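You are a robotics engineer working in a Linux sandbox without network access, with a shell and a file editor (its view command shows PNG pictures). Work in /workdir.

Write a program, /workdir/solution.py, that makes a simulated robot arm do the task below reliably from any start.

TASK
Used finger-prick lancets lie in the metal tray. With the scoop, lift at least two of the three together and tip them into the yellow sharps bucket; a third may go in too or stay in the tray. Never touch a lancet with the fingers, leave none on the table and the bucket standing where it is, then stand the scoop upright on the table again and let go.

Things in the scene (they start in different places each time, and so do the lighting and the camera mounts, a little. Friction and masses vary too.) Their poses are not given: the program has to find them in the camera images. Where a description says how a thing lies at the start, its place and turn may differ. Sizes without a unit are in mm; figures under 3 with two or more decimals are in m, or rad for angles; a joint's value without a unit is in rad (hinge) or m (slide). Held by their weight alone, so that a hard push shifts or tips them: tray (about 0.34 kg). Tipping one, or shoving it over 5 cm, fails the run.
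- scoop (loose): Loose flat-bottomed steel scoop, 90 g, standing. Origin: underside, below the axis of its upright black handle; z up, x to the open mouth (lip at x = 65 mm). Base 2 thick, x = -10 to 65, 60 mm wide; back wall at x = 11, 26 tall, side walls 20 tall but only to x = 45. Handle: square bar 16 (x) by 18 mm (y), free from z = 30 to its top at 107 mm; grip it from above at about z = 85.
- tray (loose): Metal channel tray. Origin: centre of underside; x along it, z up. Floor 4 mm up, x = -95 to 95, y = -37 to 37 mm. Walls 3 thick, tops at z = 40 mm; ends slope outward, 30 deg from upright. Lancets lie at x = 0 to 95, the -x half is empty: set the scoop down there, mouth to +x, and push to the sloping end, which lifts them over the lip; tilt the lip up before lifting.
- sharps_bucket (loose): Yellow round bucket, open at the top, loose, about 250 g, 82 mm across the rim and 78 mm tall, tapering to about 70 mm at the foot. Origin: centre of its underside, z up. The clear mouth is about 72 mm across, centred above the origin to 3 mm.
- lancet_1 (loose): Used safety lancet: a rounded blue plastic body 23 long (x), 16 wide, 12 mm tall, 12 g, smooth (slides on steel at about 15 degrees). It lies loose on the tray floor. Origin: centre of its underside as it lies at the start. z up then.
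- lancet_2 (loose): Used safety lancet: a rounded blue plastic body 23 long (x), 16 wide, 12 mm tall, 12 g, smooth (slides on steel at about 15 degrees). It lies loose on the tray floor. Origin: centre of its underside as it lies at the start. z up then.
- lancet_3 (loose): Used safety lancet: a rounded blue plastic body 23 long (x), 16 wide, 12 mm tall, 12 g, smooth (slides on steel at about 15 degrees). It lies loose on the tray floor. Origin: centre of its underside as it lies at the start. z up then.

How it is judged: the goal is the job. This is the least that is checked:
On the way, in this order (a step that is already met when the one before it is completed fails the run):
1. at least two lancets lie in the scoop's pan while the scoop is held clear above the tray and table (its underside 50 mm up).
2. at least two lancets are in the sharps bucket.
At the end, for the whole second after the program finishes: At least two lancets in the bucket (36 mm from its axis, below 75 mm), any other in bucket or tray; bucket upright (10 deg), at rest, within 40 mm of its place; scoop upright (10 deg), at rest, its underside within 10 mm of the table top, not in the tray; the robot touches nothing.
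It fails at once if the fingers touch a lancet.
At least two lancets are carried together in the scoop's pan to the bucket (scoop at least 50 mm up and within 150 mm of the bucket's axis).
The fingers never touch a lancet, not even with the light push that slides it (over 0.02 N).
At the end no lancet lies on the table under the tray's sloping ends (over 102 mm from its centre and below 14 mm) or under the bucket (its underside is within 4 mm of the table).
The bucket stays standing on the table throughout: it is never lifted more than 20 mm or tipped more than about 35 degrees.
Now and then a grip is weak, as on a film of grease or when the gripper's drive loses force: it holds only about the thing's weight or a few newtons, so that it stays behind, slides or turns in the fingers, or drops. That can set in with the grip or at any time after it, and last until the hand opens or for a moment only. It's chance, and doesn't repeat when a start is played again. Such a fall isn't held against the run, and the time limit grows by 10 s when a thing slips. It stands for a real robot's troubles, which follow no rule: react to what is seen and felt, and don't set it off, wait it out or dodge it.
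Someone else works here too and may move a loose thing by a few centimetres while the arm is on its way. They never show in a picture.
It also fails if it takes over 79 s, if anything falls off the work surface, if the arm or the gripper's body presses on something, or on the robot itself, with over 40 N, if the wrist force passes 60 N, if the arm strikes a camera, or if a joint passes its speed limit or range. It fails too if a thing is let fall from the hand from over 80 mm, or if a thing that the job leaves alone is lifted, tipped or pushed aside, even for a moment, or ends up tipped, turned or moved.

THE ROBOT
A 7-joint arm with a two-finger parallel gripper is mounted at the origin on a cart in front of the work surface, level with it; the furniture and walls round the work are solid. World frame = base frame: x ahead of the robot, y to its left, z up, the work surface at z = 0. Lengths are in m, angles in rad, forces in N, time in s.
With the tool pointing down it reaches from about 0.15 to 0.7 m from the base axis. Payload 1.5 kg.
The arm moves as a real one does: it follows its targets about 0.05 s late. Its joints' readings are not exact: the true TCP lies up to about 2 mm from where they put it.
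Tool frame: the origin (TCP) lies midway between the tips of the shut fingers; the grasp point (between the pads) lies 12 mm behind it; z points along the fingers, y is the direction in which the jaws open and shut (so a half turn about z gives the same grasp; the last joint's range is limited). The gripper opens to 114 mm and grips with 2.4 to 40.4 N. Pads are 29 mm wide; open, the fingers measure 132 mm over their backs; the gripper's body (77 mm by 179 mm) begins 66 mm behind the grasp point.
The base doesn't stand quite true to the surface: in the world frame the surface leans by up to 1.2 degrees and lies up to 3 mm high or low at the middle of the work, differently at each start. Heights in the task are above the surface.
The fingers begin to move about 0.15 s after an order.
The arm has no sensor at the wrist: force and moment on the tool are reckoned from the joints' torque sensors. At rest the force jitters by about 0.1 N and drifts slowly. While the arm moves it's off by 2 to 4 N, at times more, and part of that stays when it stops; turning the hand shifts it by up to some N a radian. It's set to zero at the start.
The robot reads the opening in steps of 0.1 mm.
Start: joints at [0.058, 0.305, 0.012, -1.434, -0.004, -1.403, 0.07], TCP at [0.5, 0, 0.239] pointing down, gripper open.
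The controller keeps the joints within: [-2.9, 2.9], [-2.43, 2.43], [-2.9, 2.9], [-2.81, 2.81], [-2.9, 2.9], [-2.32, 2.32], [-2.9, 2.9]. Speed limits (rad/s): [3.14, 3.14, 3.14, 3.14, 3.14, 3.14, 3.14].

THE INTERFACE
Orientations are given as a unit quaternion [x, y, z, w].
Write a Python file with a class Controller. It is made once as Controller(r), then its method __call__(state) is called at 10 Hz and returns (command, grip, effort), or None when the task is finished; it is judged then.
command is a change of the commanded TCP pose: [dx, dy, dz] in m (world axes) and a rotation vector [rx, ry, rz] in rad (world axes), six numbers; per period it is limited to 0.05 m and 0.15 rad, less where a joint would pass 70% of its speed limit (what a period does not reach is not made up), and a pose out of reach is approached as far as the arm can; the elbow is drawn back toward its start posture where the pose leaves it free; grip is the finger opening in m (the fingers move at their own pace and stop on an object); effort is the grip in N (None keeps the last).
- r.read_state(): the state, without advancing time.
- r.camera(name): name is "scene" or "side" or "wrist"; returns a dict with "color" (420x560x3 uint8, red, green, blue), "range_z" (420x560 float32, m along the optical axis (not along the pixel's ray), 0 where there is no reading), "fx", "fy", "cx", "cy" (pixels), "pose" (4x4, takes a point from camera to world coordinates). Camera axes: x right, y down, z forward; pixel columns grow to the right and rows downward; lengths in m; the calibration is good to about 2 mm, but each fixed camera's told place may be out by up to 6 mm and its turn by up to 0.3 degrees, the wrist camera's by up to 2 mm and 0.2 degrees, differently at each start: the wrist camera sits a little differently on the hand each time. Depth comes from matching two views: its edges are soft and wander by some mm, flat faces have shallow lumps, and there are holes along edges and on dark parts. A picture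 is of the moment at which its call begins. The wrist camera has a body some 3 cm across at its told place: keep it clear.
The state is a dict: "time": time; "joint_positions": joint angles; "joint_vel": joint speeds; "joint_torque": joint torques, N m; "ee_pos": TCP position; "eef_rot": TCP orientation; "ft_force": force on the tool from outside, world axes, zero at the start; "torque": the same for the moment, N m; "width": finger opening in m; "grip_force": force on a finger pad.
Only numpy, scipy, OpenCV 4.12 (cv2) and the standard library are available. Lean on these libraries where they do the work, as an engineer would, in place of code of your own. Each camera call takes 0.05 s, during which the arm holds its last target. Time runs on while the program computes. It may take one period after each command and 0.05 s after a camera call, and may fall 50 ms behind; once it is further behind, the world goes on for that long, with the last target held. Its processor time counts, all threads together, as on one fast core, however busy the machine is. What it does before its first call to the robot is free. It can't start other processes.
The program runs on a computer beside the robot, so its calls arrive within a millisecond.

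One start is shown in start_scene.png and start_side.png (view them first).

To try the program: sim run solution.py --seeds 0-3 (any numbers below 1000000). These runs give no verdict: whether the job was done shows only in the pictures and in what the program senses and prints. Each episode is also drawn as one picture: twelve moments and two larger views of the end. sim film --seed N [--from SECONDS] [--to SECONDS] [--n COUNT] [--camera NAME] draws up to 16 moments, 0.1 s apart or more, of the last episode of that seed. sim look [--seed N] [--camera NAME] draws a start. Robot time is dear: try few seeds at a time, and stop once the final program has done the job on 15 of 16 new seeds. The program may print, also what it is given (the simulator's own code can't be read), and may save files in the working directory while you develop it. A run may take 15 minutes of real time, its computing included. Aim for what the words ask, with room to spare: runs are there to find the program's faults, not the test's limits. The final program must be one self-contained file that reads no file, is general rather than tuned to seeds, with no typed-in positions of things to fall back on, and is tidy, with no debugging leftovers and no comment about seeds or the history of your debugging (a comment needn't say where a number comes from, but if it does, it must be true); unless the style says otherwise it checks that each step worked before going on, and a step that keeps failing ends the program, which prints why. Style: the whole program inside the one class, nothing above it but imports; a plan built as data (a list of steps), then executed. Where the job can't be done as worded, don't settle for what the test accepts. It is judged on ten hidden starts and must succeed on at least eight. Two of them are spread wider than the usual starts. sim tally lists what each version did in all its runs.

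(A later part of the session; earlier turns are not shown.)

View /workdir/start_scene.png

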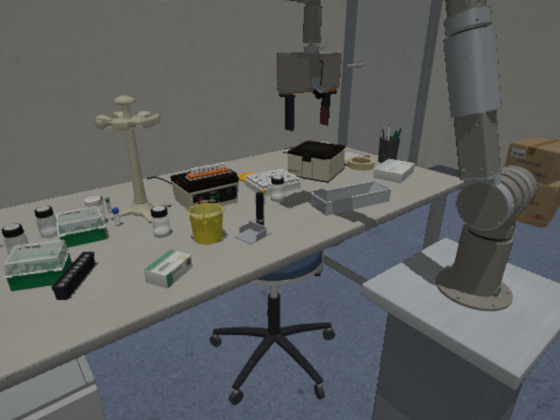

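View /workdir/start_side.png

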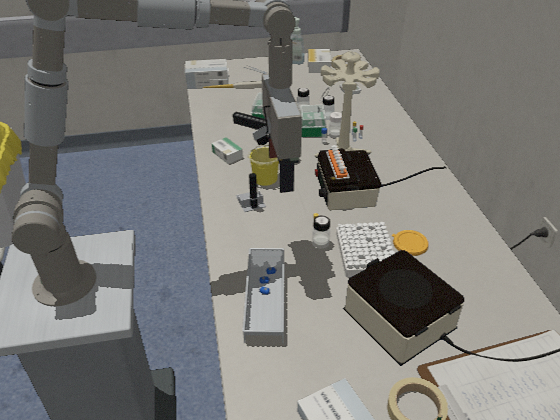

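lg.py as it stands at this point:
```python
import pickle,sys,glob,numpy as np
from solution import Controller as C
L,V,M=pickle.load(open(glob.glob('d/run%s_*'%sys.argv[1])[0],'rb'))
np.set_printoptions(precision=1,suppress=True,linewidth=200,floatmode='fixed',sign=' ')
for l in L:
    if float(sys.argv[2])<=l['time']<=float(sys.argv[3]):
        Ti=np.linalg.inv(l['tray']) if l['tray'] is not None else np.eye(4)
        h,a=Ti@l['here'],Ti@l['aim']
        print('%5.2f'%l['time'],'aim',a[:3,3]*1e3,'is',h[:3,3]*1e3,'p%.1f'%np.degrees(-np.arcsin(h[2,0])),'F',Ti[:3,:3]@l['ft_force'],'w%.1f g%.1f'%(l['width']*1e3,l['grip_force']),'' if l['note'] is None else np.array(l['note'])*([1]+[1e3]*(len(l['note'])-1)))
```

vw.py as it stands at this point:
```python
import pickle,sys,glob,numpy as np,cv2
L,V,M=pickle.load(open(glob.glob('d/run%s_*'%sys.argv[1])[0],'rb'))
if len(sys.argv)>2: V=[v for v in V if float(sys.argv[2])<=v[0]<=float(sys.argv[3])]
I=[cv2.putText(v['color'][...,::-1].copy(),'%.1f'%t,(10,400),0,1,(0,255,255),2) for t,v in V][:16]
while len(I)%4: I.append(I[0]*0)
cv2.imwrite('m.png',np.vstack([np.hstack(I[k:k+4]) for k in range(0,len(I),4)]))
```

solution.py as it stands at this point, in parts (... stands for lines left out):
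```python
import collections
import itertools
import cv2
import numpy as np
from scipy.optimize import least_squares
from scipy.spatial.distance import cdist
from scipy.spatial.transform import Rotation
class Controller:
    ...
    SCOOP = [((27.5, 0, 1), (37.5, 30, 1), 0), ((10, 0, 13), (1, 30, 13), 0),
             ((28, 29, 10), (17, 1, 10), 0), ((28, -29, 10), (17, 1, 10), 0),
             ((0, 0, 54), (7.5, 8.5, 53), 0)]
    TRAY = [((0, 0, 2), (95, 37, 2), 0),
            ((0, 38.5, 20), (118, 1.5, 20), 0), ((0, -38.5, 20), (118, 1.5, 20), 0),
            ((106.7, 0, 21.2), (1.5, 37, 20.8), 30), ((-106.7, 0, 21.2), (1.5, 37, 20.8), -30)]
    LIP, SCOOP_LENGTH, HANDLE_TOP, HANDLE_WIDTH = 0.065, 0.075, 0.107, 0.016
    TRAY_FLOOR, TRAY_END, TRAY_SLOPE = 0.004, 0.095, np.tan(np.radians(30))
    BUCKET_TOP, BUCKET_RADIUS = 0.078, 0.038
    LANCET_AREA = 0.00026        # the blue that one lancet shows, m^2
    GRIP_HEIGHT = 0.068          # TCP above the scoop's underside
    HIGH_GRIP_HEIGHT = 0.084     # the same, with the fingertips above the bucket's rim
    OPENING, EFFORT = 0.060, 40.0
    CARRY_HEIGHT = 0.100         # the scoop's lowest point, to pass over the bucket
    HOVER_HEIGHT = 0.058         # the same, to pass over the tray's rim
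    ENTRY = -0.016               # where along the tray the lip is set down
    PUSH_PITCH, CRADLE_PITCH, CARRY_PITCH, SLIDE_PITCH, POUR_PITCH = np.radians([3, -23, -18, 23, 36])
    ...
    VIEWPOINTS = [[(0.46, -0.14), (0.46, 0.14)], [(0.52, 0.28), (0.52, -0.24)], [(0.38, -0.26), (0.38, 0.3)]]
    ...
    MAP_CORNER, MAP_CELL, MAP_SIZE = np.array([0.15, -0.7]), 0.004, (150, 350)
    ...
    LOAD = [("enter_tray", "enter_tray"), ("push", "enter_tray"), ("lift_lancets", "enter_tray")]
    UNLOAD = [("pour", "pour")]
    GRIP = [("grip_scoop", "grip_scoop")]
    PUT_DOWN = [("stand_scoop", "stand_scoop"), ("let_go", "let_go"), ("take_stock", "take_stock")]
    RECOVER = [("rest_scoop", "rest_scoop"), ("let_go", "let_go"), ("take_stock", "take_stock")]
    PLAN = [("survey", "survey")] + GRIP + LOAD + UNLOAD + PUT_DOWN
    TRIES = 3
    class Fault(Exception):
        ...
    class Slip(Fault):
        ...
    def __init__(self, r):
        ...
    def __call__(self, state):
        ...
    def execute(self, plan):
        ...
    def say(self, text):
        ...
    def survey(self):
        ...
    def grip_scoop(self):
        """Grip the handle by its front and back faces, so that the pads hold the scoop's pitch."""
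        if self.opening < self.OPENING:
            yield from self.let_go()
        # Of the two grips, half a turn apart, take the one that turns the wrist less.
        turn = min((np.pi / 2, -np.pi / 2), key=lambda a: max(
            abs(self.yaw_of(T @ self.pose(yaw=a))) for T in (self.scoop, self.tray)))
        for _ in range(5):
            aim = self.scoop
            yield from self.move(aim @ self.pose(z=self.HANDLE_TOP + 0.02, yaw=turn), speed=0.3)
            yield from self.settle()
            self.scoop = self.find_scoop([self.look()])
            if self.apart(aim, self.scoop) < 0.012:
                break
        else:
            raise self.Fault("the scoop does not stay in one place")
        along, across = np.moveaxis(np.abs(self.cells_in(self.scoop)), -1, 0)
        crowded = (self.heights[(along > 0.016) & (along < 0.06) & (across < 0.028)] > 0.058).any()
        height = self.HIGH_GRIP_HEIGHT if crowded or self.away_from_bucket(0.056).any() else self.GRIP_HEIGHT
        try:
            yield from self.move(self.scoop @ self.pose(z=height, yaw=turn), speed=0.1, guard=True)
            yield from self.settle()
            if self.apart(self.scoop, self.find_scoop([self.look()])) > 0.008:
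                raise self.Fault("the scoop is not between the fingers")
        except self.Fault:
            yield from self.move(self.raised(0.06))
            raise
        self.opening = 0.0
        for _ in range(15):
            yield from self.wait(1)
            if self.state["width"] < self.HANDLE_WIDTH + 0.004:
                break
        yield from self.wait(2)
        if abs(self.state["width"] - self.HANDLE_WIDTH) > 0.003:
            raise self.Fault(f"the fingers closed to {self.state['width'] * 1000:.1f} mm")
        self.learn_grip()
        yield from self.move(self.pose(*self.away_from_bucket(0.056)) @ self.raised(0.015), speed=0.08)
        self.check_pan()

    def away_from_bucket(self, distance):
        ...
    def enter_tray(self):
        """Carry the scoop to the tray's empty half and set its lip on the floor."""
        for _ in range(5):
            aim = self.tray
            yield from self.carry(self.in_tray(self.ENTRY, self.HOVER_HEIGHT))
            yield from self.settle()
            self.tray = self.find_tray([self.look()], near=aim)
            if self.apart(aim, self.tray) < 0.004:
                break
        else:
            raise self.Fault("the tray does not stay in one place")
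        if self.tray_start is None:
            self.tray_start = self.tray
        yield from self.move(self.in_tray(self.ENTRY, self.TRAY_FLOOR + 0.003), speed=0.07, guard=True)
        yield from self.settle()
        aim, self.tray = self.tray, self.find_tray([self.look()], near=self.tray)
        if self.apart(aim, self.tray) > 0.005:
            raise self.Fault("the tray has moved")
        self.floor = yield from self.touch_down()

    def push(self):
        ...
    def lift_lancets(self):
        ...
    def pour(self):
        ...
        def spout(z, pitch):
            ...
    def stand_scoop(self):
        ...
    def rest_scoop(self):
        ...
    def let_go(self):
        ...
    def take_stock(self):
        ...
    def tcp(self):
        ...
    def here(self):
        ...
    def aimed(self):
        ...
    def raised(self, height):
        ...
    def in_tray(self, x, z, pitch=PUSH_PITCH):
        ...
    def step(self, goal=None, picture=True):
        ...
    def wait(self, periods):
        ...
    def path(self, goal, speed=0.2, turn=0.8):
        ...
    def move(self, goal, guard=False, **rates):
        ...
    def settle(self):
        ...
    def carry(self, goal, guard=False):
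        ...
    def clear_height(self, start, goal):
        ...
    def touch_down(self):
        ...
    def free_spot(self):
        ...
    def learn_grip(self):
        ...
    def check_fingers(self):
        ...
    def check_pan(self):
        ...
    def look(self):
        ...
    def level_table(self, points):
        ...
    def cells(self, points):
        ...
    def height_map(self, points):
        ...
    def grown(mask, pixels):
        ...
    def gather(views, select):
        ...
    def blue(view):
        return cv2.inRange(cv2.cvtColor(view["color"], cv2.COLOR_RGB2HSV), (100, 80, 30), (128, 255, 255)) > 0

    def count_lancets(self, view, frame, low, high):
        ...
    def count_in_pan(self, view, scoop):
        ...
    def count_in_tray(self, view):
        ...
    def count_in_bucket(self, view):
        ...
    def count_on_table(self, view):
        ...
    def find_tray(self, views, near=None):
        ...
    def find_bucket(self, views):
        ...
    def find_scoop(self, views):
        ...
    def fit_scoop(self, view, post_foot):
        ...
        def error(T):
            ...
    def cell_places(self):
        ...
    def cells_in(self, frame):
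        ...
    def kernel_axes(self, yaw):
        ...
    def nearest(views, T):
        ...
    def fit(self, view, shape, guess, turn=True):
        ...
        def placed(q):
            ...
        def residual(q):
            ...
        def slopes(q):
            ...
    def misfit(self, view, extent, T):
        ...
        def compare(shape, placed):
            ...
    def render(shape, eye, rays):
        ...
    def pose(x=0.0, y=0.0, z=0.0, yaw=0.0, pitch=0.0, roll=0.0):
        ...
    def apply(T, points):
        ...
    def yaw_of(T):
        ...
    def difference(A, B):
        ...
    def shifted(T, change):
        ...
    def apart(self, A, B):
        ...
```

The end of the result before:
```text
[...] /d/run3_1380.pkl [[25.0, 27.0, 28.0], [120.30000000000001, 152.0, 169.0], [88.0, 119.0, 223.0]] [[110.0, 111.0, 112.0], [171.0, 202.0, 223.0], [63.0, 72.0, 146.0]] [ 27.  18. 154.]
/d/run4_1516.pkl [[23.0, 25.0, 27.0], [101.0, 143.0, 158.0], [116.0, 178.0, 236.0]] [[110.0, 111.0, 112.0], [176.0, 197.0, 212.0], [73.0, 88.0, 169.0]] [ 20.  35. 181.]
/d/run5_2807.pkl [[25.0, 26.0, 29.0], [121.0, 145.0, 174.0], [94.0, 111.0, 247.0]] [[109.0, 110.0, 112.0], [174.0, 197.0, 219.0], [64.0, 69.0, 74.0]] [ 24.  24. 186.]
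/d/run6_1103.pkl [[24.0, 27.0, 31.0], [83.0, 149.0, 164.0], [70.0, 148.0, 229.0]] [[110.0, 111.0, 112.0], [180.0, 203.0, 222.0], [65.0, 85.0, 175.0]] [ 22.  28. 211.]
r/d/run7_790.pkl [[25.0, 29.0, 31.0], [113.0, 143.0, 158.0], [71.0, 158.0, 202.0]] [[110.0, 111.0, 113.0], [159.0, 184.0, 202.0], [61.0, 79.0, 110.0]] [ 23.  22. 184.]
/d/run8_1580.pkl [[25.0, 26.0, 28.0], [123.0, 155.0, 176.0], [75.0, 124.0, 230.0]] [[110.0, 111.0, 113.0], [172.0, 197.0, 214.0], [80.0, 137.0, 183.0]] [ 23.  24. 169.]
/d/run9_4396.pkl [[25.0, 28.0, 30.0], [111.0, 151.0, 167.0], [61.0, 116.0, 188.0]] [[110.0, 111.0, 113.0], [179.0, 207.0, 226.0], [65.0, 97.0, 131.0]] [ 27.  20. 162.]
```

```bash
cd /workdir; cat > edit.py <<'E'
s=open('solution.py').read()
def rep(a,b):
    global s
    assert a in s,a
    s=s.replace(a,b)
t='''        # Of the two grips, half a turn apart, take the one that turns the wrist less.
        turn = min((np.pi / 2, -np.pi / 2), key=lambda a: max(
            abs(self.yaw_of(T @ self.pose(yaw=a))) for T in (self.scoop, self.tray)))
'''
rep(t+"        for _ in range(5):\n            aim = self.scoop\n","        for _ in range(5):\n            aim = self.scoop\n"+''.join('    '+l+'\n' for l in t.splitlines()))
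rep("(100, 80, 30)","(100, 80, 20)")
open('solution.py','w').write(s)
E
python3 edit.py
cat > inj.txt <<'E'

Logged = Controller
class Controller(Logged):
    # KIND: force = drive loss until opened; gap = pads lose the handle for N periods
    t0=None; n=0; over=False
    def say(s,t):
        super().say(t)
        if t==AFTER+': done' and s.t0 is None: s.t0=s.state['time']+DELAY
    def learn_grip(s):
        super().learn_grip()
        if AFTER=='closed' and s.t0 is None: s.t0=s.state['time']
    def __call__(s,st):
        active=s.t0 is not None and st['time']>=s.t0 and not s.over
        if KIND=='gap' and s.n and not s.over and st['width']>0.015: st=dict(st,grip_force=40.0)
        out=super().__call__(st)
        if out is None or not active: return out
        if s.n==0: print('INJECT',KIND,st['time'])
        s.n+=1
        if out[1]>0.03: s.over=True; return out
        if KIND=='force': return out[0],out[1],2.4
        return out[0],(0.0175 if s.n<=N else out[1]),out[2]
E
cat > inj.sh <<'E'
# seed kind after delay n
f=inj_$1.py; (cat solution.py wrap.txt; echo "KIND,AFTER,DELAY,N='$2','$3',$4,$5"; cat inj.txt) > $f; sim run $f --seeds $1 > out_$1.txt; rm $f; echo "== $*"; grep -vE "\] (tray|bucket|scoop|work) |drawn|printed|^1 run" out_$1.txt
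E
sh inj.sh 20 force lift_lancets 1.2 0; sh inj.sh 21 force enter_tray 2.6 0;  sh inj.sh 22 gap closed 0 100; sh inj.sh 23 gap grip_scoop 1.5 100
```

```text
== 20 force lift_lancets 1.2 0
seed 20: ran (67.38 s, 3.88 s of it while the program computed)
  peaks (forces smoothed over 0.04 s; joint_speed as a share of its limit): {'wrist_N': 5.93, 'joint_speed': 0.45}; upsets: ['scoop was moved 26 mm at 3.9 s']
    [  3.0 s] survey: done
    [  9.5 s] grip_scoop: done
    [ 10.8 s] enter_tray: the pan has sunk by 6.1 and 6.0 mm
    [ 13.4 s] rest_scoop: done
    [ 15.0 s] let_go: done
    [ 15.4 s] lancets seen: 0.0 in the pan, 0.0 in the bucket, 0.0 on the table
    [ 15.4 s] take_stock: done
    [ 19.9 s] grip_scoop: done
    [ 28.0 s] enter_tray: done
    [ 31.9 s] lip -0.3 mm from the slope, tray shifted 0.5 mm
    [ 31.9 s] push: done
    [ 35.8 s] lancets seen: 1.9 in the pan, 0.0 in the tray
    [ 35.8 s] lift_lancets: done
    INJECT force 36.975
    [ 37.1 s] pour: the grip has fallen to 2.4 N
    [ 40.4 s] rest_scoop: done
    [ 42.0 s] let_go: done
    [ 42.4 s] lancets seen: 2.8 in the pan, 0.0 in the bucket, 0.0 on the table
    [ 42.4 s] take_stock: done
    [ 46.8 s] grip_scoop: done
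    [ 57.3 s] lancets seen: 0.0 in the pan, 2.5 in the bucket
    [ 58.6 s] pour: done
    [ 62.5 s] stand_scoop: done
    [ 64.1 s] let_go: done
    [ 66.0 s] lancets seen: 0.0 in the pan, 2.4 in the bucket, 0.0 on the table
    [ 66.0 s] the lancets are in the bucket and the scoop stands on the table
    [ 66.0 s] take_stock: done
    d/run24_7492.pkl
== 21 force enter_tray 2.6 0
seed 21: stopped at 79.00 s: out of time (79.0 s, 5.88 s of it while the program computed)
  peaks (forces smoothed over 0.04 s; joint_speed as a share of its limit): {'wrist_N': 6.11, 'joint_speed': 0.51}
    [  3.0 s] survey: done
    [  8.7 s] grip_scoop: the grip has fallen to 2.9 N
    [  9.2 s] rest_scoop: done
    [ 10.8 s] let_go: done
    [ 11.2 s] lancets seen: 0.0 in the pan, 0.0 in the bucket, 0.0 on the table
    [ 11.2 s] take_stock: done
    [ 15.7 s] grip_scoop: done
    [ 23.9 s] enter_tray: done
    INJECT force 26.6417
    [ 26.7 s] push: the grip has fallen to 2.4 N
    [ 27.2 s] rest_scoop: done
    [ 28.8 s] let_go: done
    [ 29.2 s] lancets seen: 2.1 in the pan, 0.0 in the bucket, 0.0 on the table
    [ 29.2 s] take_stock: done
    [ 34.7 s] grip_scoop: done
    [ 45.0 s] lancets seen: 0.0 in the pan, 0.9 in the bucket
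    [ 46.3 s] pour: done
    [ 50.1 s] stand_scoop: done
    [ 51.7 s] let_go: done
    [ 53.4 s] lancets seen: 0.0 in the pan, 0.8 in the bucket, 0.0 on the table
    [ 53.4 s] take_stock: done
    [ 58.1 s] grip_scoop: done
    [ 66.9 s] enter_tray: done
    [ 70.8 s] lip 0.5 mm from the slope, tray shifted 0.6 mm
    [ 70.8 s] push: done
    [ 74.6 s] lancets seen: 1.7 in the pan, 0.0 in the tray
    [ 74.6 s] lift_lancets: done
    d/run25_5442.pkl
== 22 gap closed 0 100
seed 22: ran (50.97 s, 2.47 s of it while the program computed)
  peaks (forces smoothed over 0.04 s; joint_speed as a share of its limit): {'wrist_N': 5.01, 'joint_speed': 0.44}
    [  3.0 s] survey: done
    INJECT gap 8.1917
    [  8.4 s] grip_scoop: the pan has sunk by 6.1 and 6.1 mm
    [  9.3 s] rest_scoop: done
    [ 10.9 s] let_go: done
    [ 11.3 s] lancets seen: 0.0 in the pan, 0.0 in the bucket, 0.0 on the table
    [ 11.3 s] take_stock: done
    [ 15.8 s] grip_scoop: done
    [ 24.1 s] enter_tray: done
    [ 27.9 s] lip 1.2 mm from the slope, tray shifted 1.8 mm
    [ 27.9 s] push: done
    [ 31.8 s] lancets seen: 2.3 in the pan, 0.0 in the tray
    [ 31.8 s] lift_lancets: done
    [ 41.1 s] lancets seen: 0.0 in the pan, 1.6 in the bucket
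    [ 42.4 s] pour: done
    [ 46.2 s] stand_scoop: done
    [ 47.8 s] let_go: done
    [ 49.6 s] lancets seen: 0.0 in the pan, 2.6 in the bucket, 0.0 on the table
    [ 49.6 s] the lancets are in the bucket and the scoop stands on the table
    [ 49.6 s] take_stock: done
    d/run26_4766.pkl
== 23 gap grip_scoop 1.5 100
seed 23: ran (19.66 s, 1.91 s of it while the program computed)
  peaks (forces smoothed over 0.04 s; joint_speed as a share of its limit): {'wrist_N': 5.02, 'joint_speed': 0.38}; upsets: ['scoop was moved 27 mm at 4.0 s']
    [  3.0 s] survey: done
    [ 10.5 s] grip_scoop: done
    INJECT gap 12.0083
    [ 12.5 s] enter_tray: the pan has sunk by 110.5 and 81.1 mm
    [ 15.6 s] rest_scoop: done
    [ 17.0 s] let_go: done
    [ 17.4 s] take_stock: no upright scoop is in sight
    [ 17.9 s] take_stock: no upright scoop is in sight
    [ 18.3 s] take_stock: no upright scoop is in sight
    [ 18.3 s] giving up: take_stock keeps failing
    d/run27_15520.pkl
```

```bash
cd /workdir; python3 lg.py 24 9.3 13.5;python3 lg.py 25 8 9.3; python3 lg.py 27 11.8 13;  sim film --seed 23 --from 11.9 --to 13.4 --n 16 --camera side; python3 vw.py 27 10 20
```

View /workdir/m.png

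```text
 9.38 aim [ 321.5   92.1   14.8] is [ 321.3   93.5    5.4] p-0.1 F [-1.0  0.8 -0.5] w15.8 g40.0 [3045.0   -0.3   -0.1]
 9.53 aim [ 321.5   92.1   19.0] is [ 321.6   91.9   12.1] p-0.0 F [ 0.3  1.3 -1.5] w15.8 g40.0 [3046.0   -0.3   -0.1]
 9.68 aim [ 321.5   92.1   29.8] is [ 321.6   91.9   16.5] p-0.0 F [-0.2 -0.1 -0.7] w15.8 g40.0 
 9.78 aim [ 321.5   92.1   43.1] is [ 321.5   92.8   24.2] p-0.1 F [-0.6  2.8 -1.7] w15.8 g40.0 [3041.0   -0.2   -0.2]
 9.93 aim [ 321.5   92.1   53.9] is [ 321.9   91.7   36.7] p-0.0 F [ 0.9  2.0 -1.4] w15.8 g40.0 
10.03 aim [ 321.5   92.1   58.0] is [ 321.9   91.3   49.3] p-0.0 F [-0.6  1.9 -0.8] w15.8 g40.0 
10.13 aim [ 319.8   91.6   58.0] is [ 322.2   90.3   57.1] p0.0 F [ 0.8  1.1 -0.8] w15.8 g40.0 [3050.0   -0.2   -0.2]
10.28 aim [ 314.7   90.2   58.0] is [ 321.5   91.6   58.8] p-0.0 F [-0.2  1.0 -1.1] w15.8 g40.0 
10.38 aim [ 306.3   87.9   58.0] is [ 319.2   90.6   58.9] p0.1 F [ 0.4  0.7 -0.0] w15.8 g40.0 
10.48 aim [ 294.7   84.8   58.0] is [ 313.2   88.6   59.5] p0.2 F [-0.1  1.9 -1.7] w15.9 g16.9 [3048.0   -0.1   -0.1]
10.63 aim [ 280.3   80.8   58.0] is [ 298.9   86.7   59.7] p0.2 F [ 0.8  2.2  0.1] w15.8 g40.0 
10.73 aim [ 263.3   76.2   58.0] is [ 290.0   83.4   59.1] p0.2 F [ 2.0  1.9 -0.9] w15.8 g40.0 
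10.83 aim [ 263.2   76.2   55.0] is [ 271.9   76.5   52.8] p0.6 F [-0.4  1.2 -0.5] w15.8 g40.0 [ 3045.0     6.1     6.0]
10.98 aim [ 263.2   76.2   58.0] is [ 257.6   77.9   53.4] p0.5 F [-1.4  2.3 -0.5] w15.8 g40.0 
11.08 aim [ 266.5   71.9   58.0] is [ 266.4   75.2   55.0] p0.2 F [ 1.7  2.2 -0.9] w15.8 g40.0 
11.18 aim [ 275.2   60.6   58.0] is [ 262.8   75.3   57.8] p0.3 F [ 0.3  3.1 -0.9] w15.8 g40.0 
11.28 aim [ 285.9   46.7   58.0] is [ 265.3   65.8   59.1] p0.6 F [-0.4  2.2 -0.2] w15.8 g40.0 
11.38 aim [ 294.6   35.4   58.0] is [ 281.4   51.9   59.6] p0.2 F [ 0.4  2.3 -0.0] w15.8 g40.0 
11.48 aim [ 297.9   31.1   58.0] is [ 294.2   37.4   59.4] p0.2 F [ 0.9 -0.3 -1.2] w15.8 g40.0 
11.58 aim [ 297.9   31.1   54.0] is [ 299.8   30.7   59.3] p0.0 F [ 1.6  1.6 -0.4] w15.8 g40.0 
11.68 aim [ 297.9   31.1   43.5] is [ 300.3   29.1   57.4] p0.0 F [ 0.8  0.8 -0.3] w15.8 g40.0 
11.78 aim [ 297.9   31.1   30.5] is [ 299.1   27.1   51.0] p0.1 F [ 0.5  3.0 -0.4] w15.8 g40.0 
11.88 aim [ 297.9   31.1   20.0] is [ 298.1   28.4   38.3] p0.1 F [-1.1  0.9  0.0] w15.8 g40.0 
11.98 aim [ 297.9   31.1   16.0] is [ 297.9   29.7   25.9] p0.0 F [ 0.4  1.1 -0.0] w15.8 g40.0 
12.08 aim [ 297.9   31.1   16.0] is [ 297.9   29.5   18.1] p0.1 F [-0.2  1.6  0.1] w15.8 g40.0 
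12.18 aim [ 297.9   31.1   14.5] is [ 297.6   30.0   16.3] p0.0 F [-0.4  2.9 -0.8] w15.8 g40.0 
12.28 aim [ 297.9   31.1   13.0] is [ 297.6   30.0   15.8] p0.1 F [-0.9  1.6 -0.4] w15.8 g40.0 
12.38 aim [ 297.9   31.1   11.5] is [ 297.9   29.6   14.3] p0.1 F [-0.1  2.2 -0.1] w15.8 g40.0 
12.48 aim [ 297.9   31.1   10.0] is [ 297.9   30.1   12.6] p0.0 F [ 0.1  2.7 -2.2] w15.8 g40.0 
12.58 aim [ 297.9   31.1    8.5] is [ 298.0   30.3   11.0] p0.0 F [-0.0  2.0 -1.4] w15.8 g40.0 
12.68 aim [ 297.9   31.1    7.0] is [ 298.0   30.4    9.5] p0.0 F [-0.1  1.1  0.5] w15.8 g40.0 
12.78 aim [ 297.9   31.1    5.5] is [ 298.0   30.5    7.9] p0.0 F [ 0.8  2.1 -0.4] w15.8 g40.0 
12.88 aim [ 297.9   31.1    4.0] is [ 298.0   30.6    6.4] p0.0 F [-0.3  1.0 -0.5] w15.8 g40.0 
12.98 aim [ 297.9   31.1    2.5] is [ 298.0   30.6    4.9] p0.0 F [-0.3  2.6 -1.5] w15.8 g40.0 
13.08 aim [ 297.9   31.1    1.0] is [ 298.0   30.6    3.4] p0.0 F [ 0.3  2.7 -0.1] w15.8 g40.0 
13.18 aim [297.9  31.1  -0.5] is [ 298.1   30.6    1.9] p0.0 F [ 0.7  1.7 -0.7] w15.8 g40.0 
13.28 aim [297.9  31.1  -2.0] is [ 298.1   30.6    0.4] p0.0 F [ 0.4  1.9 -0.2] w15.8 g40.0 
13.38 aim [241.1  -0.1  72.4] is [241.3  -0.7  74.4] p-0.0 F [ 1.7  2.3  5.1] w15.8 g40.0 
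13.48 aim [241.1  -0.1  72.4] is [241.3  -0.7  74.4] p-0.0 F [ 1.9  2.3  7.3] w15.8 g40.0 
 8.02 aim [ 280.3   29.0   67.8] is [ 280.3   29.0   67.7] p0.0 F [ 0.1 -2.3  0.6] w47.7 g0.0 
 8.12 aim [ 280.3   29.0   67.8] is [ 280.2   29.1   67.7] p0.0 F [-0.1 -1.6  0.8] w36.6 g0.0 
 8.22 aim [ 280.3   29.0   67.8] is [ 280.2   29.1   67.6] p0.0 F [ 0.0 -1.5  0.8] w25.4 g0.0 
 8.32 aim [ 280.3   29.0   67.8] is [ 280.3   29.1   67.6] p0.0 F [-0.1 -0.8  0.5] w15.8 g39.9 
 8.42 aim [ 280.3   29.0   67.8] is [ 280.3   29.1   67.6] p0.0 F [-0.8 -0.7  0.2] w15.8 g39.9 
 8.52 aim [ 341.3    9.4    3.9] is [ 341.3    9.5    0.0] p-0.0 F [-0.1 -1.6  0.3] w15.9 g12.7 
 8.67 aim [ 340.9   10.1    2.0] is [340.6  10.9  -0.1] p0.2 F [ 0.7 -2.0 -0.3] w16.0 g2.9 [3079.0    0.0   -0.0]
 8.82 aim [ 340.6   10.9    0.0] is [ 339.7   12.6    0.5] p0.3 F [-0.7 -1.4  0.1] w16.0 g2.9 
 8.92 aim [ 340.6   10.9    0.0] is [ 340.1   11.9    0.4] p0.2 F [ 1.0 -1.1  0.5] w16.0 g2.9 
 9.02 aim [ 340.6   10.9    0.0] is [340.5  11.3  -0.1] p0.1 F [ 1.3  0.2  0.0] w16.0 g2.9 
 9.12 aim [340.6  10.9  -1.5] is [ 340.6   11.1    0.0] p0.0 F [ 1.5 -0.2 -0.0] w16.0 g2.9 
 9.22 aim [ 279.6   30.5   66.1] is [ 279.5   30.3   67.3] p0.0 F [ 2.2 -1.4  0.5] w16.0 g2.9 
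11.91 aim [ 300.7    8.0  100.0] is [ 325.1    6.6  100.5] p0.2 F [-1.0  0.5  0.3] w15.8 g40.0 
12.01 aim [ 281.0    7.5  100.0] is [ 312.8   11.4  100.4] p0.4 F [ 0.3  1.8 -1.4] w15.8 g40.0 
12.11 aim [ 259.7    6.9  100.0] is [ 292.4    8.9  100.6] p0.5 F [-0.1 -0.0 -1.7] w15.8 g40.0 [3113.0   -0.3   -0.2]
12.26 aim [ 237.2    6.4  100.0] is [ 270.0    5.6  100.7] p0.5 F [ 1.2  1.5 -1.3] w17.3 g40.0 
12.36 aim [ 213.6    5.8  100.0] is [ 252.2    8.6  100.8] p0.8 F [-0.2  0.7 -0.3] w17.4 g40.0 
12.46 aim [ 212.8    5.9   66.7] is [ 225.3    5.0   62.1] p0.9 F [-0.5 -0.3 -0.5] w17.5 g40.0 [ 2844.0   110.5    81.1]
12.61 aim [ 212.8    5.9   80.5] is [ 209.8    3.4   63.8] p1.0 F [-0.3 -2.8 -1.2] w17.5 g40.0 
12.71 aim [ 212.8    5.9   94.3] is [ 215.5   11.1   71.6] p1.3 F [ 0.0 -0.2 -2.0] w17.5 g40.0 
12.81 aim [ 212.8    5.9  100.0] is [ 212.8    7.1   86.4] p1.2 F [-1.1  0.2 -1.6] w17.5 g40.0 
12.91 aim [ 217.7    3.3  100.0] is [ 213.8    8.0   97.0] p1.2 F [-0.0  1.9 -0.5] w17.5 g40.0 
picture: /workdir/pics/part_47_23.png
```

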